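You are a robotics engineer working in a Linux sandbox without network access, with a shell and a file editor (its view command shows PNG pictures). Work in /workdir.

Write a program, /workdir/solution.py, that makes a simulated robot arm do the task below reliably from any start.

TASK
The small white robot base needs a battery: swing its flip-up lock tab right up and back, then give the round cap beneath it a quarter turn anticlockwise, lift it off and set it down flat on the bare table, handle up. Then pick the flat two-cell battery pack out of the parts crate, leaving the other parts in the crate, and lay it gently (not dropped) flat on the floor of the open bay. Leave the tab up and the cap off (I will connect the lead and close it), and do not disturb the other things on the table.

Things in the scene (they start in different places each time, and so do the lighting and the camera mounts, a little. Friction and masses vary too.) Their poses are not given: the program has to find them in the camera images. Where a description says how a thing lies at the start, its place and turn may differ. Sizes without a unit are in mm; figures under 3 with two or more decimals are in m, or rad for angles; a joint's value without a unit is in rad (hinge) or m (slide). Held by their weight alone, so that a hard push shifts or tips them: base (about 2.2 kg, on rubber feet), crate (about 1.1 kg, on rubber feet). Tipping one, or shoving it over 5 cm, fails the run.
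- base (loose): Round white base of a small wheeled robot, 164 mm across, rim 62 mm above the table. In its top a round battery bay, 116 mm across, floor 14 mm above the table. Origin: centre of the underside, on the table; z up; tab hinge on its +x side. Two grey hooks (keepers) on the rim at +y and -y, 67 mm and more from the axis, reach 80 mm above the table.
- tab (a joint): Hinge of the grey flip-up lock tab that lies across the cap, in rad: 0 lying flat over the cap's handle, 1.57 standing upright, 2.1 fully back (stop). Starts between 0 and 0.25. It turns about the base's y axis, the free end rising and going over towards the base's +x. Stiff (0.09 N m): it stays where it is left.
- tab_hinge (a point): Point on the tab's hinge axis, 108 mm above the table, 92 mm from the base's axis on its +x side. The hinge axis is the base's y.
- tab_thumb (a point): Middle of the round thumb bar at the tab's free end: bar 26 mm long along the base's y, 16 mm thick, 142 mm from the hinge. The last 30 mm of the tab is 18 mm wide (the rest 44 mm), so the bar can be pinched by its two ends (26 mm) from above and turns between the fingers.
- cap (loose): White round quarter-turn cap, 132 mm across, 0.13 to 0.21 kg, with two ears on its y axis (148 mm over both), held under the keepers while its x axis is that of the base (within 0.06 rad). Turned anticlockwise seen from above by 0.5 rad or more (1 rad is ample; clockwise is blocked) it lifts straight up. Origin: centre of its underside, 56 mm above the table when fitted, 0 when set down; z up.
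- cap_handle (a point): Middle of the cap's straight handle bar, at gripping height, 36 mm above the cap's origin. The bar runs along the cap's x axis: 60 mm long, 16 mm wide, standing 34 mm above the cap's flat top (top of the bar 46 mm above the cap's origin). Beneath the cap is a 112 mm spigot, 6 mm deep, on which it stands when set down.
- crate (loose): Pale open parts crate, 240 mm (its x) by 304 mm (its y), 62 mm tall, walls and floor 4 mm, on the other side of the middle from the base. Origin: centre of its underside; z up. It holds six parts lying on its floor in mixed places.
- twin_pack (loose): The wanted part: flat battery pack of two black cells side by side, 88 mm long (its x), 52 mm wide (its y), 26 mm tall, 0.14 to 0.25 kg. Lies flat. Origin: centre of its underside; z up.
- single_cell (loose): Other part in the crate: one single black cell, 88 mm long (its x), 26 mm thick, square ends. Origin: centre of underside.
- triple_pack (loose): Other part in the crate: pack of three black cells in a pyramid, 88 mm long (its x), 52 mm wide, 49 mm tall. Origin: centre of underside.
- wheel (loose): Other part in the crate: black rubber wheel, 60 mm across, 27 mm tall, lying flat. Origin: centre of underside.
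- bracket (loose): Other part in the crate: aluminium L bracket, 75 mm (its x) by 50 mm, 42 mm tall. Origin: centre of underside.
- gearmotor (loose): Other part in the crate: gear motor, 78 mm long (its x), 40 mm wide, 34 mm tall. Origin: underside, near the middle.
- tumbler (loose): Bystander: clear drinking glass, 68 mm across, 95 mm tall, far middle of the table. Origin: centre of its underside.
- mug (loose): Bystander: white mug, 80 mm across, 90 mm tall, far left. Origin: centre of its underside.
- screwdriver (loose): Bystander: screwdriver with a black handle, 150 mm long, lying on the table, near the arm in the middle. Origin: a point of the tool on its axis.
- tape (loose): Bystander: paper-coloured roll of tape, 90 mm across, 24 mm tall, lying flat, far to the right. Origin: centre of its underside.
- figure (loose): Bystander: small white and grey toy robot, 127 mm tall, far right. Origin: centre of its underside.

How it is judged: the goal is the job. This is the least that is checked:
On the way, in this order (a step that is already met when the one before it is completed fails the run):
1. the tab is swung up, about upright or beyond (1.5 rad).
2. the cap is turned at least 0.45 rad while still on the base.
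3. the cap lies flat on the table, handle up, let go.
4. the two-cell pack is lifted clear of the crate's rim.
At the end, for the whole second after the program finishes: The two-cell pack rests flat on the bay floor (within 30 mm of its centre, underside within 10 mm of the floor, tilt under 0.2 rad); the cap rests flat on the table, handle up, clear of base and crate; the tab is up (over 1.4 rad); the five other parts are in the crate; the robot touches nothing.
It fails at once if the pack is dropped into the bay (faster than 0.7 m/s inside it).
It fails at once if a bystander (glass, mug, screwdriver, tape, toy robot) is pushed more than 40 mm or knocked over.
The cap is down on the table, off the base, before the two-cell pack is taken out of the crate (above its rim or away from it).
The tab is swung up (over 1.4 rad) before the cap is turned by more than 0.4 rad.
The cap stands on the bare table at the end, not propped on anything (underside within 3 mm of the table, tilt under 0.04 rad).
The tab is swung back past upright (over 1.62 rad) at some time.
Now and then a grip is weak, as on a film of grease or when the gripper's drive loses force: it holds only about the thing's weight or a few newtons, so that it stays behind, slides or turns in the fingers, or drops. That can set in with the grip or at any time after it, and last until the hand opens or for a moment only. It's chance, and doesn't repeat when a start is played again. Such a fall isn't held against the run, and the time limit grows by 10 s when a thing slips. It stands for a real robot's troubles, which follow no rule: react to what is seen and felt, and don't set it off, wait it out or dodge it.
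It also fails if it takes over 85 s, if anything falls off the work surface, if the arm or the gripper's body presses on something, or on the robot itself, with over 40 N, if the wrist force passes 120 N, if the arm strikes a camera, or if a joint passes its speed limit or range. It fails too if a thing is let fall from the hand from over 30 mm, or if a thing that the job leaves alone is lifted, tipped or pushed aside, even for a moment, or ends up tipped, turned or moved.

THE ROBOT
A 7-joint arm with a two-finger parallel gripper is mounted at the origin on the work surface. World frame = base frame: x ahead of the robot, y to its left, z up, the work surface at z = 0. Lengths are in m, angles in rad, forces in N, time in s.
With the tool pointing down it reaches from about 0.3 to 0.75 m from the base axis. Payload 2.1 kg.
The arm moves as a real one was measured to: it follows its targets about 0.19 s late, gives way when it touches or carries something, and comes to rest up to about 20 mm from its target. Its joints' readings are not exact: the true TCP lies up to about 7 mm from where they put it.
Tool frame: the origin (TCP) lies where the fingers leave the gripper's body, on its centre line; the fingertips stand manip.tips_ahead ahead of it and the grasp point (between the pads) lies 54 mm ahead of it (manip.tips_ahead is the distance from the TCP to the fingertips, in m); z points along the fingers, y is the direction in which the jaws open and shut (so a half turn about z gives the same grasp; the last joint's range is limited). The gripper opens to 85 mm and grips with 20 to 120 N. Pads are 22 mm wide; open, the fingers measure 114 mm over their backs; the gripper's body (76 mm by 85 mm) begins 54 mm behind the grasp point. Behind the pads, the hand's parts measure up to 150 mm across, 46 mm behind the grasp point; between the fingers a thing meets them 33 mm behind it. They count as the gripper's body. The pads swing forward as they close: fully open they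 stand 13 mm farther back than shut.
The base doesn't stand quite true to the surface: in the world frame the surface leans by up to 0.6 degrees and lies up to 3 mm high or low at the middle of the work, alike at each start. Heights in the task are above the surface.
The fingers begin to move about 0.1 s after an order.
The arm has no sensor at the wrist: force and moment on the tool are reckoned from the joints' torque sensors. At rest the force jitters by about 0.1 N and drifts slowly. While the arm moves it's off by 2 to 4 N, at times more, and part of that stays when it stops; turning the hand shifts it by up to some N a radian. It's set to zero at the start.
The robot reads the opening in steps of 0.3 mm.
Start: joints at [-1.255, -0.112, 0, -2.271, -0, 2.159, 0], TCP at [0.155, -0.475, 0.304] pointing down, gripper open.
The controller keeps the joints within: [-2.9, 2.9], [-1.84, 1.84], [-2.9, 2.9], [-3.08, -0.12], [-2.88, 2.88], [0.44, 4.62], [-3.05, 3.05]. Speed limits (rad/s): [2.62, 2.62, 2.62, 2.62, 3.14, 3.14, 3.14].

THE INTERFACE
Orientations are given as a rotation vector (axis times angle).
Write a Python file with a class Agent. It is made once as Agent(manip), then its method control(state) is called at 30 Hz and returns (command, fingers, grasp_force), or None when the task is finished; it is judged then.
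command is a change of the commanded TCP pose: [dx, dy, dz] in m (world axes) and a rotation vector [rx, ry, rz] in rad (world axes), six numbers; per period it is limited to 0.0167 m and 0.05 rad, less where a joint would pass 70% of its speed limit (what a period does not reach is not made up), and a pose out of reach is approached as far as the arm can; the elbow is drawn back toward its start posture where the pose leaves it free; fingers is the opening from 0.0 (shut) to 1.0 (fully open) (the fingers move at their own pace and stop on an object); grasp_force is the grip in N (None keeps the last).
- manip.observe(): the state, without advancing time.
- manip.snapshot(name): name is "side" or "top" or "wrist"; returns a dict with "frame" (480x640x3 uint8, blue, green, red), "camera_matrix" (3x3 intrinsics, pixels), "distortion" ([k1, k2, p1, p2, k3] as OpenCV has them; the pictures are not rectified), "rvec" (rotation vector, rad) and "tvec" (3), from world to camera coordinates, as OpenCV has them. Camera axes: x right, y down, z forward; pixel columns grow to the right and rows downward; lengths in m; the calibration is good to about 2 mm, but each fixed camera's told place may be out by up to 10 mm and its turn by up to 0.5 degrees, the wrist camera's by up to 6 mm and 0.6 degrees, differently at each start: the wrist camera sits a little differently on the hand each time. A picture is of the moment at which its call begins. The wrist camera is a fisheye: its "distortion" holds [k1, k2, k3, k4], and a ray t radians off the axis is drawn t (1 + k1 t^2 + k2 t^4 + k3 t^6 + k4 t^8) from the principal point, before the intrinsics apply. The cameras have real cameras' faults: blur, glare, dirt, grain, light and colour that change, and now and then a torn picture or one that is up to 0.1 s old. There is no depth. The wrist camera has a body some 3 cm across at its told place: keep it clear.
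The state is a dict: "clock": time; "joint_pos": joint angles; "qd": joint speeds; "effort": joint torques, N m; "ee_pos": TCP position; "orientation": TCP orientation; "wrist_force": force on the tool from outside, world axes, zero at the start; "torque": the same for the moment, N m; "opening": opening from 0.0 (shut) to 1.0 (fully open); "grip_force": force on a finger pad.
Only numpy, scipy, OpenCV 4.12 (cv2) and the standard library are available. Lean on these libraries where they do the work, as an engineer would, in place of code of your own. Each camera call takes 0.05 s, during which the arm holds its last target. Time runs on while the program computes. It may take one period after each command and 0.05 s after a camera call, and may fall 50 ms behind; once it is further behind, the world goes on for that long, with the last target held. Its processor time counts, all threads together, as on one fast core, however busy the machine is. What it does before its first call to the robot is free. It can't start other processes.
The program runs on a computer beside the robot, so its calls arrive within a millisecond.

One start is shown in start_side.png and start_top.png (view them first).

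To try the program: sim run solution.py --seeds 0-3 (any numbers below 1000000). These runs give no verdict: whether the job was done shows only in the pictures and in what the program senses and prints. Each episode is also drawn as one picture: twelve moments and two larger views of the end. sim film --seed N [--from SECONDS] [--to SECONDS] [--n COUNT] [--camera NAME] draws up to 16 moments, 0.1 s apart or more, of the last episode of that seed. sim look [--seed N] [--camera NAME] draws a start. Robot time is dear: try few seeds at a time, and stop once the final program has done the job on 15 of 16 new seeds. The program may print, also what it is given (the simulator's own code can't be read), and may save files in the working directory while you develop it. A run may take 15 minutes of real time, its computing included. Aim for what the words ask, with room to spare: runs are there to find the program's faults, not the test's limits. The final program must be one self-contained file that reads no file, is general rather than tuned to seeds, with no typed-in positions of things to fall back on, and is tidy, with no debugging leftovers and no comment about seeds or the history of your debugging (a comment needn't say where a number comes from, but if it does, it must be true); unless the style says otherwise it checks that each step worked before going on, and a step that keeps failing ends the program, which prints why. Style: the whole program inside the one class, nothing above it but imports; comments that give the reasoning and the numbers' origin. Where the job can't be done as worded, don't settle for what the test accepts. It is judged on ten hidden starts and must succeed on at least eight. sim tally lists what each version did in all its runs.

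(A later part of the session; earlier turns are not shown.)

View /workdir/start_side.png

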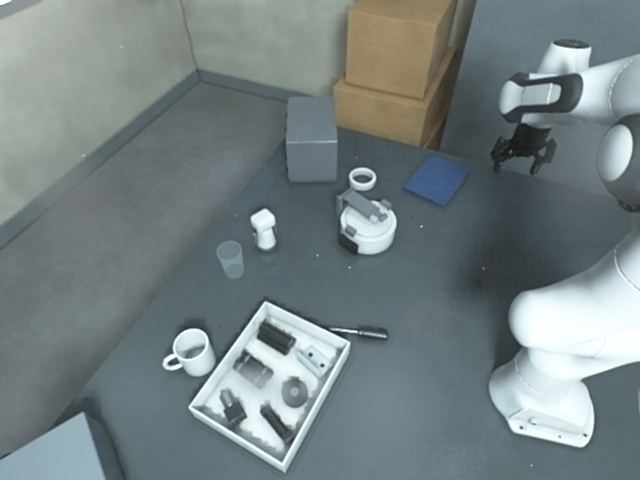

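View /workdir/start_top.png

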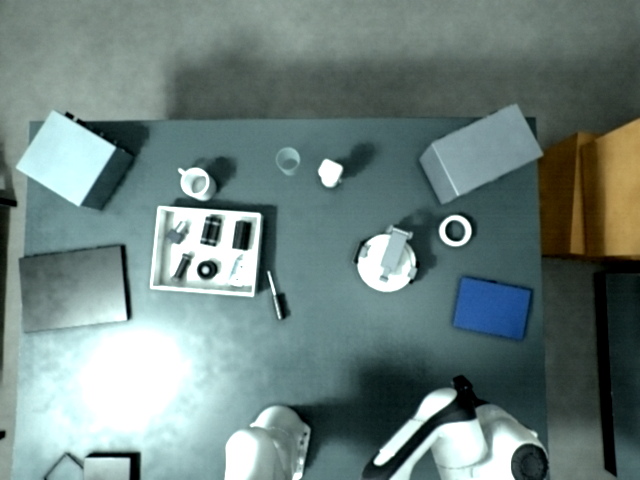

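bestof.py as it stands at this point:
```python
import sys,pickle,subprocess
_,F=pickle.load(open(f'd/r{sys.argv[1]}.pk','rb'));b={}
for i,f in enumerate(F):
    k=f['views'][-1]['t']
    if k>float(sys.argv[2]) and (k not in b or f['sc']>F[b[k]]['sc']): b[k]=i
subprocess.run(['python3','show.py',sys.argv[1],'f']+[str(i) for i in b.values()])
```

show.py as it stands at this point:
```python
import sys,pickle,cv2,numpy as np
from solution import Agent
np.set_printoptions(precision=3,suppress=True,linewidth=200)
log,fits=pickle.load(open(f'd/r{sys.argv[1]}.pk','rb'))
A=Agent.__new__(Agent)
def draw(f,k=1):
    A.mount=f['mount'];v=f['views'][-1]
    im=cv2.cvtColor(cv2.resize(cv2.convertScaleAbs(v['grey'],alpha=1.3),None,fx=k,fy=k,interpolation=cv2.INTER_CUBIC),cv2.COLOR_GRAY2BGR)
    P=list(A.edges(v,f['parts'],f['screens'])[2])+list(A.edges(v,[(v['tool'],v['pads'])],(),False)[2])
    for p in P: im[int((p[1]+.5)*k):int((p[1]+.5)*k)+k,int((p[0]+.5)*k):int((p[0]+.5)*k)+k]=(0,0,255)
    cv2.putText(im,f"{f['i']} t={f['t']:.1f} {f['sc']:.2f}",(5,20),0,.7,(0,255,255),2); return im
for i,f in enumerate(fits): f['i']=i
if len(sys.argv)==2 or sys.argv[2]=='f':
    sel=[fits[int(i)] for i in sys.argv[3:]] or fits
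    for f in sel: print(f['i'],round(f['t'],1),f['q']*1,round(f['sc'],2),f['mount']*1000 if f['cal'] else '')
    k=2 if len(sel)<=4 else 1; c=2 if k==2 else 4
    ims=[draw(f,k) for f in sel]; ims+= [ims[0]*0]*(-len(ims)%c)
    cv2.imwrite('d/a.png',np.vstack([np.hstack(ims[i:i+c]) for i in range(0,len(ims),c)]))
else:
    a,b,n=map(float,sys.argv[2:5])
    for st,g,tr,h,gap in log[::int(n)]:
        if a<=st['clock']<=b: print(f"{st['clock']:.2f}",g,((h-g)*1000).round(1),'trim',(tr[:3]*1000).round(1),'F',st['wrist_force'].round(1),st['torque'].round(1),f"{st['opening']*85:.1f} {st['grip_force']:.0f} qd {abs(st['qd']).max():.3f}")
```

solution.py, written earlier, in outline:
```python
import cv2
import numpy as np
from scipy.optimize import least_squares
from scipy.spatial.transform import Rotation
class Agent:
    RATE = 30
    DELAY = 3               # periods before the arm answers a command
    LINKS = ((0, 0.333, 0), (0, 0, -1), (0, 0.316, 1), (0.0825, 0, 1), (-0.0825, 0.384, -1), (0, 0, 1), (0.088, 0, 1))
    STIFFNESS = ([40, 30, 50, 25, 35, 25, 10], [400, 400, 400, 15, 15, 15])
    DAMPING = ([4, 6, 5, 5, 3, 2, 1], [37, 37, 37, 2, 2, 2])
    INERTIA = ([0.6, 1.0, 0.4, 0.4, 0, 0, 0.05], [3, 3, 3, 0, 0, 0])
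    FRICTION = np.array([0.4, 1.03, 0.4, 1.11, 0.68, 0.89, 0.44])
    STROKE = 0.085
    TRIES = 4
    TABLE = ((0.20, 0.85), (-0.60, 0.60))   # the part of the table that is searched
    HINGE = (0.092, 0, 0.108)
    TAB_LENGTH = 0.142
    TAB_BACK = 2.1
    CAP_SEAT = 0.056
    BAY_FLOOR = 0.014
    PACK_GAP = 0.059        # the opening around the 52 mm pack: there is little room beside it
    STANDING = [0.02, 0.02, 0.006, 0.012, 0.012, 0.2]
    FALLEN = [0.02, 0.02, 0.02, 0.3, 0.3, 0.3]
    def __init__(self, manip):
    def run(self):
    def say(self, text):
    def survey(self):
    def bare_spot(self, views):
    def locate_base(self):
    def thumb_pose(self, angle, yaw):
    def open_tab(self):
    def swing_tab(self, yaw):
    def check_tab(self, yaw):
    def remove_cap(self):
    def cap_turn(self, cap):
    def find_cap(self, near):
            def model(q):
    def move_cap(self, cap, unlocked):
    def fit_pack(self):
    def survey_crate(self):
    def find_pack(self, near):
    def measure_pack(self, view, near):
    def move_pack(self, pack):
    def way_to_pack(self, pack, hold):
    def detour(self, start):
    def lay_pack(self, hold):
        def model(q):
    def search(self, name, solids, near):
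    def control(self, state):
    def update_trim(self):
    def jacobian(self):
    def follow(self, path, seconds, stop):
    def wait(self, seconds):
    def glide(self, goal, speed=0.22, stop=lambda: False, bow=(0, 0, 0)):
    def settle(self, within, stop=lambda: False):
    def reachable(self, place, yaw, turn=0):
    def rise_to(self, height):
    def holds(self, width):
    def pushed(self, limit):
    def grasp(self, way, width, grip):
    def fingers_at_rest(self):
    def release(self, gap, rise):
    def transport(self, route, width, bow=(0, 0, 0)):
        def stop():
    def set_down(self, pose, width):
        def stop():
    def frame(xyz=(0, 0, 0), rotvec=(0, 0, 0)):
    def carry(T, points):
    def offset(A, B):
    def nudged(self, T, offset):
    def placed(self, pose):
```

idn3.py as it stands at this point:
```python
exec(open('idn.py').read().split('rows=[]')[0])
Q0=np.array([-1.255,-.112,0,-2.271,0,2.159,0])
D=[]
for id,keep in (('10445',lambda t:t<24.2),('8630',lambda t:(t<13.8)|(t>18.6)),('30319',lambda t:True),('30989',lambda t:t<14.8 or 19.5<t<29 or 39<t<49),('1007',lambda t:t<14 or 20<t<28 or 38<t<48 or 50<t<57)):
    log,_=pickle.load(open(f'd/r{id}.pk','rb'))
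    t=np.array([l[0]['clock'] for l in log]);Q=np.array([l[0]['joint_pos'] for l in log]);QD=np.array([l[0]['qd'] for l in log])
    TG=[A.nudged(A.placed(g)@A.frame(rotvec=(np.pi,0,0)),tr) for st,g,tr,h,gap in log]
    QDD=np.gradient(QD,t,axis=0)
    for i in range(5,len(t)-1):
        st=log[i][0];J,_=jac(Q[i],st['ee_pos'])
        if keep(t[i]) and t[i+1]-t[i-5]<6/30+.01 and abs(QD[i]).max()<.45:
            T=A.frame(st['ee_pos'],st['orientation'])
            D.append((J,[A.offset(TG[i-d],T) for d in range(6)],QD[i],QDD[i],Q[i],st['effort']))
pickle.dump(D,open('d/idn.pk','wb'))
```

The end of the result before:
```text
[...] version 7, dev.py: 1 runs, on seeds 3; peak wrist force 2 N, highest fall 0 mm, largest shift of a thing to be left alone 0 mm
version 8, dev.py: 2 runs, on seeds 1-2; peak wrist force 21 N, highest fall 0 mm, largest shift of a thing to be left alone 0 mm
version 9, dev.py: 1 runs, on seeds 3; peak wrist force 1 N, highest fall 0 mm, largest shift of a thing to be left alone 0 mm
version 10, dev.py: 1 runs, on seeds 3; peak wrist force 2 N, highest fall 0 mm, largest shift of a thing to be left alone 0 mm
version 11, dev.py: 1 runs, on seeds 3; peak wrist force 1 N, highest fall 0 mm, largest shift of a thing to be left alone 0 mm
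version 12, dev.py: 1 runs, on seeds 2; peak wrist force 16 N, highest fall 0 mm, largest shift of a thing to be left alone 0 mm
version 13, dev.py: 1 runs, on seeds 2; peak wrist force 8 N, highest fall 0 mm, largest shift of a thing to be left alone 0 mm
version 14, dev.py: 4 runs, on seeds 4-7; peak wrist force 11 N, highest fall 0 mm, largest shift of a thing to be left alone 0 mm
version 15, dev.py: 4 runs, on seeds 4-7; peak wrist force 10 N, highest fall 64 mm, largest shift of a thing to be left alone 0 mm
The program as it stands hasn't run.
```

```bash
cd /workdir && sed -n 238,255p solution.py; echo ......; sed -n 748,762p solution.py; echo .....; sed -n 995,1020p solution.py; cat out; python3 bestof.py 22863 55.5
```

View /workdir/d/a.png

View /workdir/start_side.png

```text
            held = yield from self.transport([lifted, np.r_[self.spot, lifted[2], 0, 0, yaw]], 0.016)
            if held:
                yield from self.set_down(down, 0.016)
        left = self.raised(self.hand_pose(), -hold)
        left[2] = self.base[2] + self.CAP_SEAT * (self.off_base(left) < 0.08)
        yield from self.release(0.048, 0.04)
        return left

    def fit_pack(self):
        pack = yield from self.survey_crate()
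        for _ in range(self.TRIES):
            left = yield from self.move_pack(pack)
            pack = yield from self.find_pack(left)
            height = pack[2] - self.base[2] - self.BAY_FLOOR
            if self.off_base(pack) < 0.025 and abs(height) < 0.008 and self.tilt(pack) < 0.15:
                return
        raise RuntimeError("cannot get the pack into the bay")

......
        return self.picture()

    def look_at(self, point, yaw, distance):
        """A wrist picture of the point from this far above, with the point clear of the fingers."""
        # The camera is 78 mm beside and 70 mm above the TCP; it should see the point 12 degrees ahead.
        ahead = 0.078 - 0.21 * distance
        return (yield from self.look_from(
            np.r_[point + (ahead * np.cos(yaw), ahead * np.sin(yaw), distance - 0.07), 0, 0, yaw]))

    def picture(self, name="wrist"):
        """The median of three frames, which rids it of a torn one and of some grain."""
        shots = [self.manip.snapshot(name) for _ in range(2)]
        self.state = self.manip.observe()
        shots.append(self.manip.snapshot(name))
        grey = np.median([cv2.cvtColor(s["frame"], cv2.COLOR_BGR2GRAY) for s in shots], 0)
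.....

    def banded(self, view, T):
        """Only the two-cell pack has two light bands around its cells."""
        x, y = np.meshgrid([-35, -27, -19, 19, 27, 35], [-19, -16, -13, -10, 10, 13, 16, 19])
        z = 13 + np.sqrt(13 ** 2 - (abs(y) - 13) ** 2)
        points = self.carry(self.camera(view) @ T, np.c_[x.ravel(), y.ravel(), z.ravel()] / 1000)
        grey = self.sample(view["grey"], self.pixels(view, points).reshape(8, 2, 3, 2).reshape(16, 3, 2))
        return np.mean(grey[:, 1] > 1.15 * grey[:, [0, 2]].max(1)) > 0.6
seed 4: ran (69.35 s, 5.23 s of it while the program computed)
  peaks (forces smoothed over 0.04 s; joint_speed as a share of its limit): {'wrist_N': 9.94, 'joint_speed': 0.43}
  printed:
      9.1 s  base at [ 0.524  0.34   0.004  0.002 -0.004 -0.439  0.158], fit 0.67
     18.6 s  tab at 2.01 rad, fit 0.67
     19.9 s  cap on the base, turned 0.04 rad, fit 0.67
     24.3 s  turned the cap by 1.57 rad
     25.3 s  FAULT cap d=0.022 [ 5.040e-01  3.350e-01  1.970e-01  2.000e-03 -1.000e-03  1.096e+00]
     25.6 s  the load slipped
     28.0 s  searching for the cap
     35.1 s  cap at [ 0.369  0.308  0.006 -0.013  0.014  1.069], fit 0.73
     40.3 s  set down [-1.9 -0.5  5.8] mm from the plan
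     42.2 s  cap at [ 0.311  0.275  0.004  0.001 -0.029  0.343], fit 0.75
     45.4 s  crate at [ 0.496 -0.172  0.003  0.     0.004 -0.087], fit 0.79; pack at [ 0.545 -0.268  0.003  0.002 -0.002  0.155], fit 0.79
     47.3 s  pack at [ 0.548 -0.266  0.004 -0.    -0.001  0.152], fit 0.65
     47.3 s  sliding the pack 6 mm away from the wall
     52.1 s  FAULT pack d=0.602 [ 0.552 -0.261  0.133 -0.    -0.011  0.157]
     52.4 s  the load slipped
     55.0 s  pack at [ 0.56  -0.256  0.004 -0.    -0.005  0.072], fit 0.73
     56.0 s  pack at [ 0.561 -0.256  0.005  0.    -0.002  0.07 ], fit 0.64
     62.8 s  pack in the hand at [ 0.005 -0.    -0.074  0.    -0.21   0.003], fit 0.57; bay fit 0.67
     65.6 s  set down [-2.2 -1.4 10.5] mm from the plan
     67.9 s  pack at [0.519 0.339 0.02  0.045 0.031 0.348], fit 0.70
     67.9 s  done: tab up, cap on the table, pack in the bay
    id 22863 mount [ 0.0013 -0.0035  0.0039 -0.0089 -0.0022 -0.0015] spot [0.31  0.274]
seed 5: ran (71.98 s, 23.96 s of it while the program computed)
  peaks (forces smoothed over 0.04 s; joint_speed as a share of its limit): {'wrist_N': 6.09, 'joint_speed': 0.5}
  printed:
      5.7 s  base at [ 0.516 -0.292  0.001 -0.003 -0.003 -0.238  0.275], fit 0.71
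     15.2 s  tab at 2.05 rad, fit 0.63
     16.5 s  cap on the base, turned 0.05 rad, fit 0.70
     21.7 s  turned the cap by 1.57 rad
     22.9 s  FAULT cap d=0.066 [ 0.455 -0.268  0.2   -0.002  0.006  1.171]
     23.2 s  the load slipped
     25.4 s  searching for the cap
     35.4 s  cap at [ 3.370e-01 -2.300e-01  1.000e-03 -1.500e-02  1.000e-03 -1.322e+00], fit 0.62
     39.0 s  crate at [ 0.573  0.234  0.004 -0.006 -0.013 -0.121], fit 0.61; pack at [ 0.517  0.235  0.004  0.     0.    -0.12 ], fit 0.79
     40.4 s  pack at [ 0.519  0.235  0.006 -0.019 -0.011 -0.12 ], fit 0.72
     44.0 s  FAULT pack d=0.505 [ 0.517  0.213  0.178 -0.018 -0.011 -0.087]
     44.3 s  the load slipped
     46.8 s  pack at [ 0.515  0.133  0.004  0.001 -0.003  0.082], fit 0.00
     46.8 s  searching for the pack
     70.5 s  stopped: cannot find the pack
    id 22861 mount [ 0.0031 -0.0054  0.0011 -0.005  -0.003   0.0085] spot [ 0.316 -0.212]
seed 6: ran (74.74 s, 6.96 s of it while the program computed)
  peaks (forces smoothed over 0.04 s; joint_speed as a share of its limit): {'wrist_N': 7.92, 'joint_speed': 0.45}
  printed:
      9.1 s  base at [ 0.529  0.331  0.004  0.001  0.    -0.153  0.052], fit 0.68
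     18.8 s  tab at 2.06 rad, fit 0.60
     20.2 s  cap on the base, turned 0.06 rad, fit 0.64
     24.8 s  turned the cap by 1.57 rad
     25.8 s  FAULT cap d=0.024 [ 0.507  0.324  0.197  0.002 -0.003  1.405]
     26.1 s  the load slipped
     28.5 s  searching for the cap
     37.1 s  cap at [ 0.372  0.274  0.006 -0.004 -0.015  1.108], fit 0.74
     43.1 s  set down [ 0.  -1.1  1. ] mm from the plan
     45.1 s  cap at [ 0.335  0.268  0.005 -0.003 -0.029  0.4  ], fit 0.74
     48.3 s  crate at [ 0.556 -0.162  0.004 -0.001  0.002 -0.06 ], fit 0.78; pack at [ 0.617 -0.074  0.007 -0.     0.    -0.242], fit 0.52
     50.1 s  pack at [ 0.618 -0.07   0.006 -0.    -0.004 -0.229], fit 0.70
     50.1 s  sliding the pack 13 mm away from the wall
     56.5 s  FAULT pack d=0.423 [ 0.618 -0.083  0.136 -0.003 -0.006 -0.227]
     56.9 s  the load slipped
     59.5 s  pack at [ 0.617 -0.088  0.006  0.     0.001 -0.258], fit 0.68
     60.8 s  pack at [ 0.618 -0.089  0.005 -0.001 -0.003 -0.261], fit 0.63
     67.6 s  pack in the hand at [-0.003 -0.    -0.075 -0.     0.111  0.001], fit 0.44; bay fit 0.74
     70.9 s  set down [-1.1 -1.5  2.4] mm from the plan
     73.2 s  pack at [ 0.531  0.327  0.018 -0.004 -0.003 -0.936], fit 0.71
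     73.2 s  done: tab up, cap on the table, pack in the bay
    id 22864 mount [ 0.003   0.0001 -0.0038 -0.0102 -0.0022 -0.0025] spot [0.334 0.268]
seed 7: ran (79.16 s, 22.19 s of it while the program computed)
  peaks (forces smoothed over 0.04 s; joint_speed as a share of its limit): {'wrist_N': 10.43, 'joint_speed': 0.51}
  printed:
      5.5 s  base at [ 0.517 -0.27   0.     0.    -0.    -0.3    0.139], fit 0.70
     15.1 s  tab at 2.06 rad, fit 0.65
     16.4 s  cap on the base, turned 0.02 rad, fit 0.70
     21.6 s  turned the cap by 1.57 rad
     21.9 s  FAULT cap d=0.001 [ 0.517 -0.27   0.166  0.008  0.006  1.298]
     22.3 s  the load slipped
     25.9 s  cap on the base, turned 1.63 rad, fit 0.44
     34.0 s  set down [ 1.4  0.4 -2.3] mm from the plan
     36.1 s  cap at [ 3.260e-01 -2.140e-01  1.000e-03 -1.500e-02 -1.000e-02 -1.082e+00], fit 0.73
     39.5 s  crate at [ 0.544  0.237  0.005  0.004 -0.003  0.047], fit 0.75; pack at [ 0.493  0.14   0.005  0.002 -0.     0.208], fit 0.81
     41.1 s  pack at [ 0.495  0.141  0.005  0.    -0.005  0.208], fit 0.71
     41.1 s  sliding the pack 10 mm away from the wall
     47.1 s  FAULT pack d=0.292 [ 0.499  0.021  0.18   0.004 -0.003  0.299]
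     47.5 s  the load slipped
     50.4 s  pack at [ 0.514 -0.088  0.002 -0.    -0.001  0.253], fit 0.37
     50.4 s  searching for the pack
     77.7 s  stopped: cannot find the pack
    id 22865 mount [-0.0002 -0.0007 -0.0016 -0.01   -0.0025  0.0024] spot [ 0.322 -0.212]
seed 4 drawn, picture: /workdir/pics/film_53_4.png
seed 5 drawn, picture: /workdir/pics/film_53_5.png
seed 6 drawn, picture: /workdir/pics/film_53_6.png
seed 7 drawn, picture: /workdir/pics/film_53_7.png
4 run
34 55.9 [ 0.561 -0.256  0.006 -0.011 -0.009  0.071] 0.66 
36 62.6 [ 0.525  0.341  0.005  0.001 -0.004 -0.432] 0.67 
39 67.8 [0.519 0.339 0.02  0.045 0.031 0.348] 0.7
```

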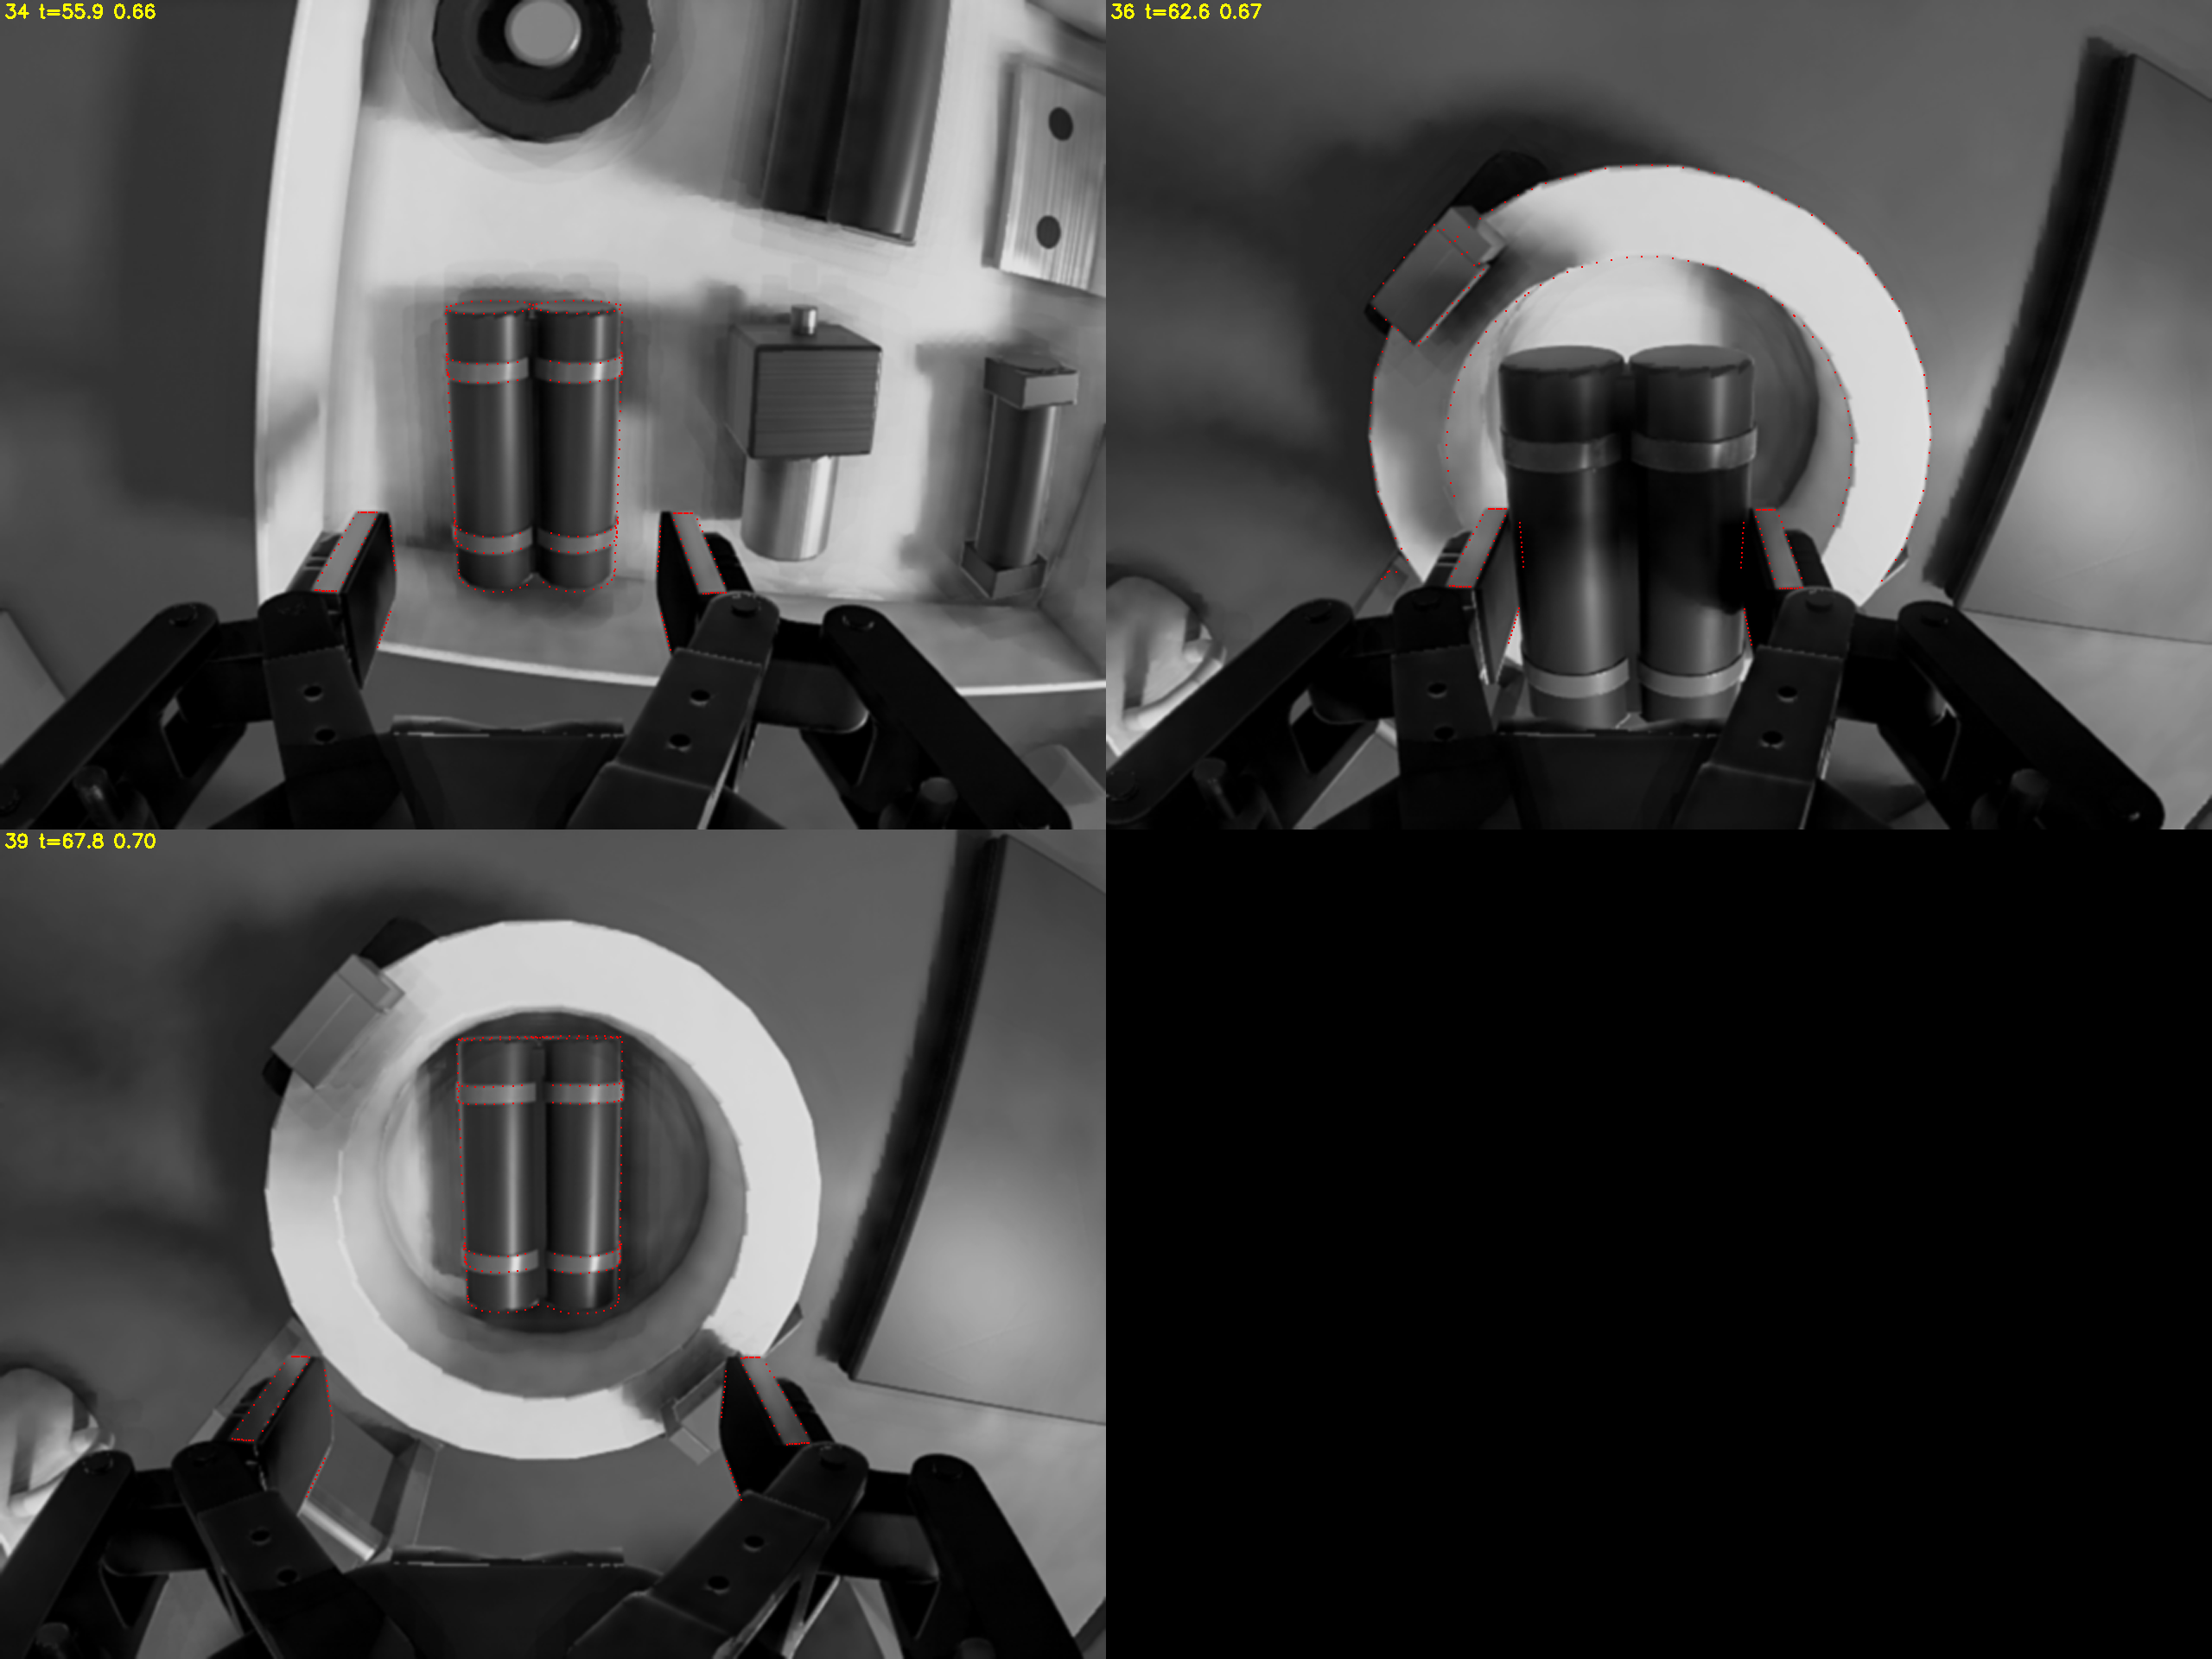

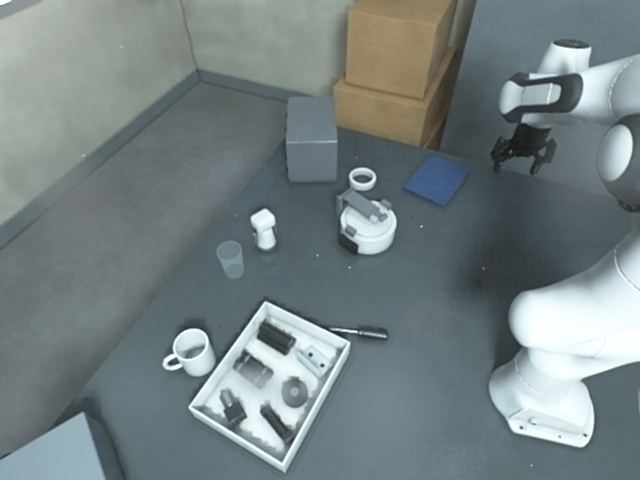

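```bash
cd /workdir && cat > t5.py <<'E'
import sys,pickle,cv2,numpy as np
from solution import Agent
np.set_printoptions(precision=3,suppress=True,linewidth=200)
A=Agent.__new__(Agent); A.build_models()
ims=[]
for id in sys.argv[1:]:
    log,F=pickle.load(open(f'd/r{id}.pk','rb'))
    for i,f in enumerate(F):
        if i+1<len(F) and len(F[i+1]['screens']):
            A.mount=f['mount'];v=f['views'][-1]
            print(id,f['guess'],f['q'],f['sc'])
            k=3
            im=cv2.cvtColor(cv2.resize(cv2.convertScaleAbs(v['grey'],alpha=1.8),None,fx=k,fy=k,interpolation=cv2.INTER_CUBIC),cv2.COLOR_GRAY2BGR)
            for p in A.edges(v,f['parts'])[2]: cv2.circle(im,(int((p[0]+.5)*k),int((p[1]+.5)*k)),1,(0,0,255),-1)
            im=im[160*k:450*k,200*k:410*k].copy(); cv2.putText(im,f"{id} {f['q'][4]:.2f}",(5,25),0,.8,(0,255,255),2); ims.append(im)
ims+=[ims[0]*0]*(-len(ims)%3)
cv2.imwrite('d/a.png',np.vstack([np.hstack(ims[i:i+3]) for i in range(0,len(ims),3)]))
E
python3 t5.py 22863 22864 11956 11957 11959 11960; python3 show.py 22863 63.5 66.5 2
```

View /workdir/d/a.png

```text
22863 [ 0.006  0.    -0.076  0.    -0.2    0.   ] [ 0.005 -0.    -0.074  0.    -0.21   0.003] 0.5738423
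22864 [-0.003  0.    -0.076  0.     0.1    0.   ] [-0.003 -0.    -0.075 -0.     0.111  0.001] 0.43562204
11956 [ 0.     0.    -0.076  0.    -0.1    0.   ] [-0.002 -0.001 -0.072  0.    -0.02   0.005] 0.704947
11957 [ 0.     0.    -0.076  0.    -0.     0.   ] [ 0.     0.    -0.074 -0.    -0.025  0.002] 0.60890746
11959 [ 0.     0.    -0.076  0.    -0.     0.   ] [-0.001 -0.    -0.073 -0.    -0.02   0.005] 0.71247137
11960 [ 0.     0.    -0.076  0.    -0.     0.   ] [-0.001 -0.    -0.074  0.    -0.021  0.005] 0.6816057
63.52 [ 0.534  0.344  0.15  -0.069  0.194  0.34 ] [-0.1 -4.5 -0.9  5.   0.2 -3.7] trim [4.2 5.7 5.8] F [ 4.8 -0.7 -0.8] [-0.  -0.9  0.3] 49.5 66 qd 0.067
63.59 [ 0.534  0.344  0.15  -0.069  0.194  0.34 ] [ 0.2 -2.8 -0.7  5.3  0.6 -2.5] trim [4.1 6.5 6. ] F [ 4.5  0.2 -2.1] [ 0.2 -0.9  0.2] 49.5 66 qd 0.093
63.66 [ 0.534  0.344  0.15  -0.069  0.194  0.34 ] [ 0.4 -0.8 -0.4  5.1  0.6 -1.1] trim [4.  6.8 6.1] F [ 5.6 -1.  -1.5] [-0.1 -1.   0.4] 49.5 66 qd 0.094
63.73 [ 0.534  0.344  0.15  -0.069  0.194  0.34 ] [ 0.5  1.1 -0.1  4.3  0.3  0.4] trim [3.9 6.6 6.1] F [ 5.7 -0.3 -2.5] [ 0.1 -1.1  0.3] 49.5 66 qd 0.091
63.79 [ 0.534  0.344  0.15  -0.069  0.194  0.34 ] [ 0.5  2.7 -0.   3.2  0.   1.6] trim [3.8 6.1 6.1] F [ 5.3 -0.  -1.9] [ 0.1 -1.   0.3] 49.5 66 qd 0.084
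63.86 [ 0.534  0.344  0.15  -0.069  0.194  0.34 ] [ 0.4  3.7 -0.   2.  -0.3  2.3] trim [3.6 5.3 6.1] F [ 3.9 -0.1 -0.7] [ 0.  -0.7  0.3] 49.5 66 qd 0.072
63.92 [ 0.534  0.344  0.15  -0.069  0.194  0.34 ] [ 0.4  4.  -0.1  0.9 -0.5  2.5] trim [3.5 4.4 6.1] F [ 4.4 -0.2 -0.8] [ 0.  -0.8  0.3] 49.5 66 qd 0.061
63.99 [ 0.534  0.344  0.15  -0.069  0.194  0.34 ] [ 0.5  3.8 -0.3 -0.1 -0.5  2.3] trim [3.4 3.5 6.2] F [ 3.9 -0.4 -0.4] [-0.  -0.8  0.3] 49.5 66 qd 0.061
64.06 [ 0.534  0.344  0.15  -0.069  0.194  0.34 ] [ 0.7  3.2 -0.5 -0.7 -0.3  1.9] trim [3.3 2.7 6.3] F [ 4.6 -0.7 -1.7] [ 0.  -0.9  0.3] 49.5 66 qd 0.059
64.12 [ 0.534  0.344  0.15  -0.069  0.194  0.34 ] [ 1.2  2.4 -0.6 -1.  -0.   1.4] trim [3.  2.1 6.4] F [ 4.1 -0.1 -2.3] [ 0.1 -0.9  0.2] 49.5 66 qd 0.056
64.19 [ 0.534  0.344  0.15  -0.069  0.194  0.34 ] [ 1.6  1.6 -0.8 -1.   0.3  0.7] trim [2.7 1.7 6.6] F [ 4.5 -1.2 -2.3] [-0.  -0.9  0.3] 49.5 66 qd 0.052
64.26 [ 0.534  0.344  0.15  -0.069  0.194  0.34 ] [ 2.1  0.8 -0.9 -0.8  0.6  0.1] trim [2.2 1.4 6.8] F [ 4.6 -0.2 -2.3] [ 0.1 -1.   0.3] 49.5 66 qd 0.048
64.33 [ 0.534  0.344  0.15  -0.069  0.194  0.34 ] [ 2.4  0.2 -1.1 -0.5  1.1 -0.4] trim [1.7 1.3 7. ] F [ 4.9 -0.3 -1.8] [ 0.1 -0.9  0.3] 49.5 66 qd 0.044
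64.39 [ 0.534  0.344  0.15  -0.069  0.194  0.34 ] [ 2.6 -0.1 -1.2 -0.2  1.4 -0.7] trim [1.1 1.4 7.3] F [ 4.9 -0.2 -2.1] [ 0.1 -1.   0.3] 49.5 66 qd 0.040
64.46 [ 0.534  0.344  0.15  -0.069  0.194  0.34 ] [ 2.6 -0.2 -1.3  0.   1.8 -0.9] trim [0.5 1.4 7.6] F [ 5.2 -0.4 -1.8] [ 0.1 -1.   0.3] 49.5 66 qd 0.038
64.53 [ 0.534  0.344  0.15  -0.069  0.194  0.34 ] [ 2.4 -0.  -1.4  0.1  2.1 -0.8] trim [-0.1  1.4  7.9] F [ 5.6  0.2 -1.6] [ 0.2 -1.1  0.3] 49.5 66 qd 0.037
64.59 [ 0.534  0.344  0.15  -0.069  0.194  0.34 ] [ 2.2  0.3 -1.4  0.1  2.3 -0.7] trim [-0.6  1.4  8.2] F [ 5.2  0.4 -2. ] [ 0.2 -1.   0.3] 49.5 66 qd 0.039
64.66 [ 0.534  0.344  0.15  -0.069  0.194  0.34 ] [ 1.9  0.8 -1.5 -0.1  2.4 -0.4] trim [-1.1  1.2  8.6] F [ 4.4  0.8 -2.8] [ 0.3 -0.9  0.2] 49.5 66 qd 0.041
64.72 [ 0.534  0.344  0.15  -0.069  0.194  0.34 ] [ 1.5  1.2 -1.6 -0.3  2.5 -0. ] trim [-1.5  1.   8.9] F [ 4.3  0.5 -2. ] [ 0.2 -0.9  0.2] 49.5 66 qd 0.041
64.79 [ 0.534  0.344  0.15  -0.069  0.194  0.34 ] [ 1.3  1.6 -1.7 -0.6  2.5  0.3] trim [-1.8  0.6  9.3] F [ 5.   0.7 -2. ] [ 0.2 -1.   0.2] 49.5 66 qd 0.037
64.86 [ 0.534  0.344  0.15  -0.069  0.194  0.34 ] [ 1.1  1.8 -1.8 -0.8  2.6  0.5] trim [-2.   0.2  9.7] F [ 5.1 -0.2 -2.1] [ 0.1 -1.   0.3] 49.5 66 qd 0.034
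64.92 [ 0.534  0.344  0.15  -0.069  0.194  0.34 ] [ 1.   1.9 -1.8 -1.1  2.6  0.6] trim [-1.5  0.3  7.2] F [ 5.1 -0.4 -2.3] [ 0.1 -1.   0.3] 49.5 66 qd 0.033
64.99 [ 0.534  0.344  0.15  -0.069  0.194  0.34 ] [ 1.   1.8 -1.2 -1.2  2.7  0.6] trim [ 1.4  1.9 -2.6] F [ 5.  -0.3 -2.5] [ 0.1 -1.   0.3] 49.5 66 qd 0.032
65.06 [ 0.534  0.344  0.147 -0.069  0.194  0.34 ] [ 1.1  1.6  1.2 -1.3  2.7  0.6] trim [ 1.6  1.4 -9. ] F [ 5.  -0.7 -2.6] [ 0.1 -1.   0.3] 49.5 66 qd 0.039
65.12 [ 0.534  0.344  0.142 -0.069  0.194  0.34 ] [ 1.1  1.1  5.6 -2.1  2.9  0.7] trim [  1.5   0.7 -13. ] F [ 5.2 -0.1 -1.2] [ 0.1 -1.   0.3] 49.5 66 qd 0.046
65.19 [ 0.534  0.344  0.135 -0.069  0.194  0.34 ] [ 1.1  0.5 10.5 -2.6  0.8  0.7] trim [  1.5   0.3 -14.5] F [ 5.3  0.6 -0.7] [ 0.2 -1.   0.3] 49.5 66 qd 0.162
65.26 [ 0.534  0.344  0.127 -0.069  0.194  0.34 ] [ 1.  -0.1 14.4 -2.8 -2.5  0.2] trim [  1.3   0.2 -13.3] F [4.5 0.4 0.9] [ 0.1 -0.8  0.2] 49.5 66 qd 0.232
65.33 [ 0.534  0.344  0.118 -0.069  0.194  0.34 ] [ 0.6 -0.6 16.2 -3.4 -5.  -0.2] trim [ 1.1  0.2 -9.7] F [ 4.7  0.5 -1.9] [ 0.2 -1.   0.2] 49.5 66 qd 0.268
65.39 [ 0.534  0.344  0.11  -0.069  0.194  0.34 ] [-0.1 -1.  15.4 -4.2 -6.5 -0.4] trim [ 0.8  0.2 -4.8] F [ 3.7  0.1 -1.5] [ 0.1 -0.8  0.2] 49.5 66 qd 0.274
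65.46 [ 0.534  0.344  0.104 -0.069  0.194  0.34 ] [-0.8 -1.2 12.3 -5.1 -7.3 -0.4] trim [0.7 0.2 0. ] F [ 4.3  2.  -1.4] [ 0.4 -0.8  0.1] 49.5 66 qd 0.247
65.53 [ 0.534  0.344  0.1   -0.069  0.194  0.34 ] [-1.5 -1.3  7.8 -5.8 -7.6 -0.2] trim [1.1 0.4 3.2] F [ 4.1 -0.5 -3.7] [ 0.2 -0.9  0.3] 49.5 66 qd 0.194
65.59 [ 0.532  0.343  0.103 -0.076  0.188  0.34 ] [0. 0. 0. 0. 0. 0.] trim [1.8 1.  1.8] F [ 0.9 -2.5 11.7] [-0.6  0.2  0.3] 49.5 67 qd 0.021
65.66 [ 0.532  0.343  0.103 -0.076  0.188  0.34 ] [ 0.4  0.2  1.3  0.5 -2.2  0.1] trim [1.8 1.  1.9] F [ 1.6 -1.4  3.6] [-0.2 -0.2  0.2] 49.5 66 qd 0.043
65.72 [ 0.532  0.343  0.103 -0.076  0.188  0.34 ] [ 0.8  0.3  2.   0.6 -3.8  0.2] trim [1.8 1.  1.9] F [ 3.4 -0.6 -0.1] [ 0.  -0.7  0.2] 53.0 0 qd 0.031
65.79 [ 0.532  0.343  0.103 -0.076  0.188  0.34 ] [ 0.8  0.1  1.8 -1.  -4.5  0.4] trim [1.8 1.  1.9] F [ 4.4 -0.5  0. ] [ 0.1 -0.8  0.3] 58.8 0 qd 0.043
65.86 [ 0.532  0.343  0.103 -0.076  0.188  0.34 ] [ 0.8  0.1  1.8 -2.3 -5.4  0.7] trim [1.8 1.  1.9] F [ 3.9 -0.4 -0.8] [ 0.1 -0.8  0.3] 59.2 0 qd 0.036
65.92 [ 0.532  0.343  0.103 -0.076  0.188  0.34 ] [ 0.7  0.1  1.4 -3.4 -6.1  1.2] trim [ 1.8  0.6 12.5] F [ 3.6 -0.1 -0.5] [ 0.1 -0.7  0.2] 59.2 0 qd 0.028
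65.99 [ 0.533  0.343  0.105 -0.076  0.188  0.34 ] [ 0.2  0.  -0.8 -4.3 -6.5  1.5] trim [ 3.7  1.4 22.6] F [3.5 0.1 0. ] [ 0.1 -0.7  0.2] 59.2 0 qd 0.021
66.06 [ 0.534  0.344  0.111 -0.076  0.188  0.34 ] [-0.7 -0.3 -6.  -4.5 -7.2  1.7] trim [ 5.   1.8 29.1] F [ 3.7  0.1 -0.6] [ 0.1 -0.7  0.2] 59.2 0 qd 0.010
66.12 [ 0.535  0.344  0.12  -0.076  0.188  0.34 ] [ -1.3  -0.5 -12.7  -3.2  -9.7   1.5] trim [ 5.6  1.9 32.3] F [ 4.6 -1.8 -1. ] [-0.1 -0.8  0.4] 59.2 0 qd 0.087
66.19 [ 0.538  0.345  0.131 -0.076  0.188  0.34 ] [ -1.6  -0.7 -18.7  -2.2 -10.3   0.2] trim [ 5.7  1.9 31.6] F [ 4.7  0.4 -2. ] [ 0.2 -0.9  0.3] 59.2 0 qd 0.256
66.26 [ 0.54   0.346  0.143 -0.076  0.188  0.34 ] [ -1.8  -0.7 -22.   -0.6  -8.6  -2. ] trim [ 5.2  1.7 27.3] F [ 4.9  0.5 -0.9] [ 0.2 -0.9  0.3] 59.2 0 qd 0.383
66.33 [ 0.542  0.347  0.155 -0.076  0.188  0.34 ] [ -1.4  -0.6 -21.6   1.1  -6.2  -3.2] trim [ 3.9  1.1 20.9] F [ 3.5  0.4 -0.4] [ 0.2 -0.6  0.2] 59.2 0 qd 0.442
66.39 [ 0.544  0.348  0.164 -0.076  0.188  0.34 ] [ -0.6  -0.3 -17.4   2.3  -4.4  -3.7] trim [ 1.9  0.2 14.7] F [5.6 0.3 0.2] [ 0.1 -0.9  0.3] 59.2 0 qd 0.435
66.46 [ 0.545  0.348  0.169 -0.076  0.188  0.34 ] [  0.5  -0.  -10.8   3.4  -3.5  -3.9] trim [ 0.1 -0.6 10.3] F [ 4.7 -0.4  0.7] [ 0.1 -0.8  0.3] 59.2 0 qd 0.356
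```

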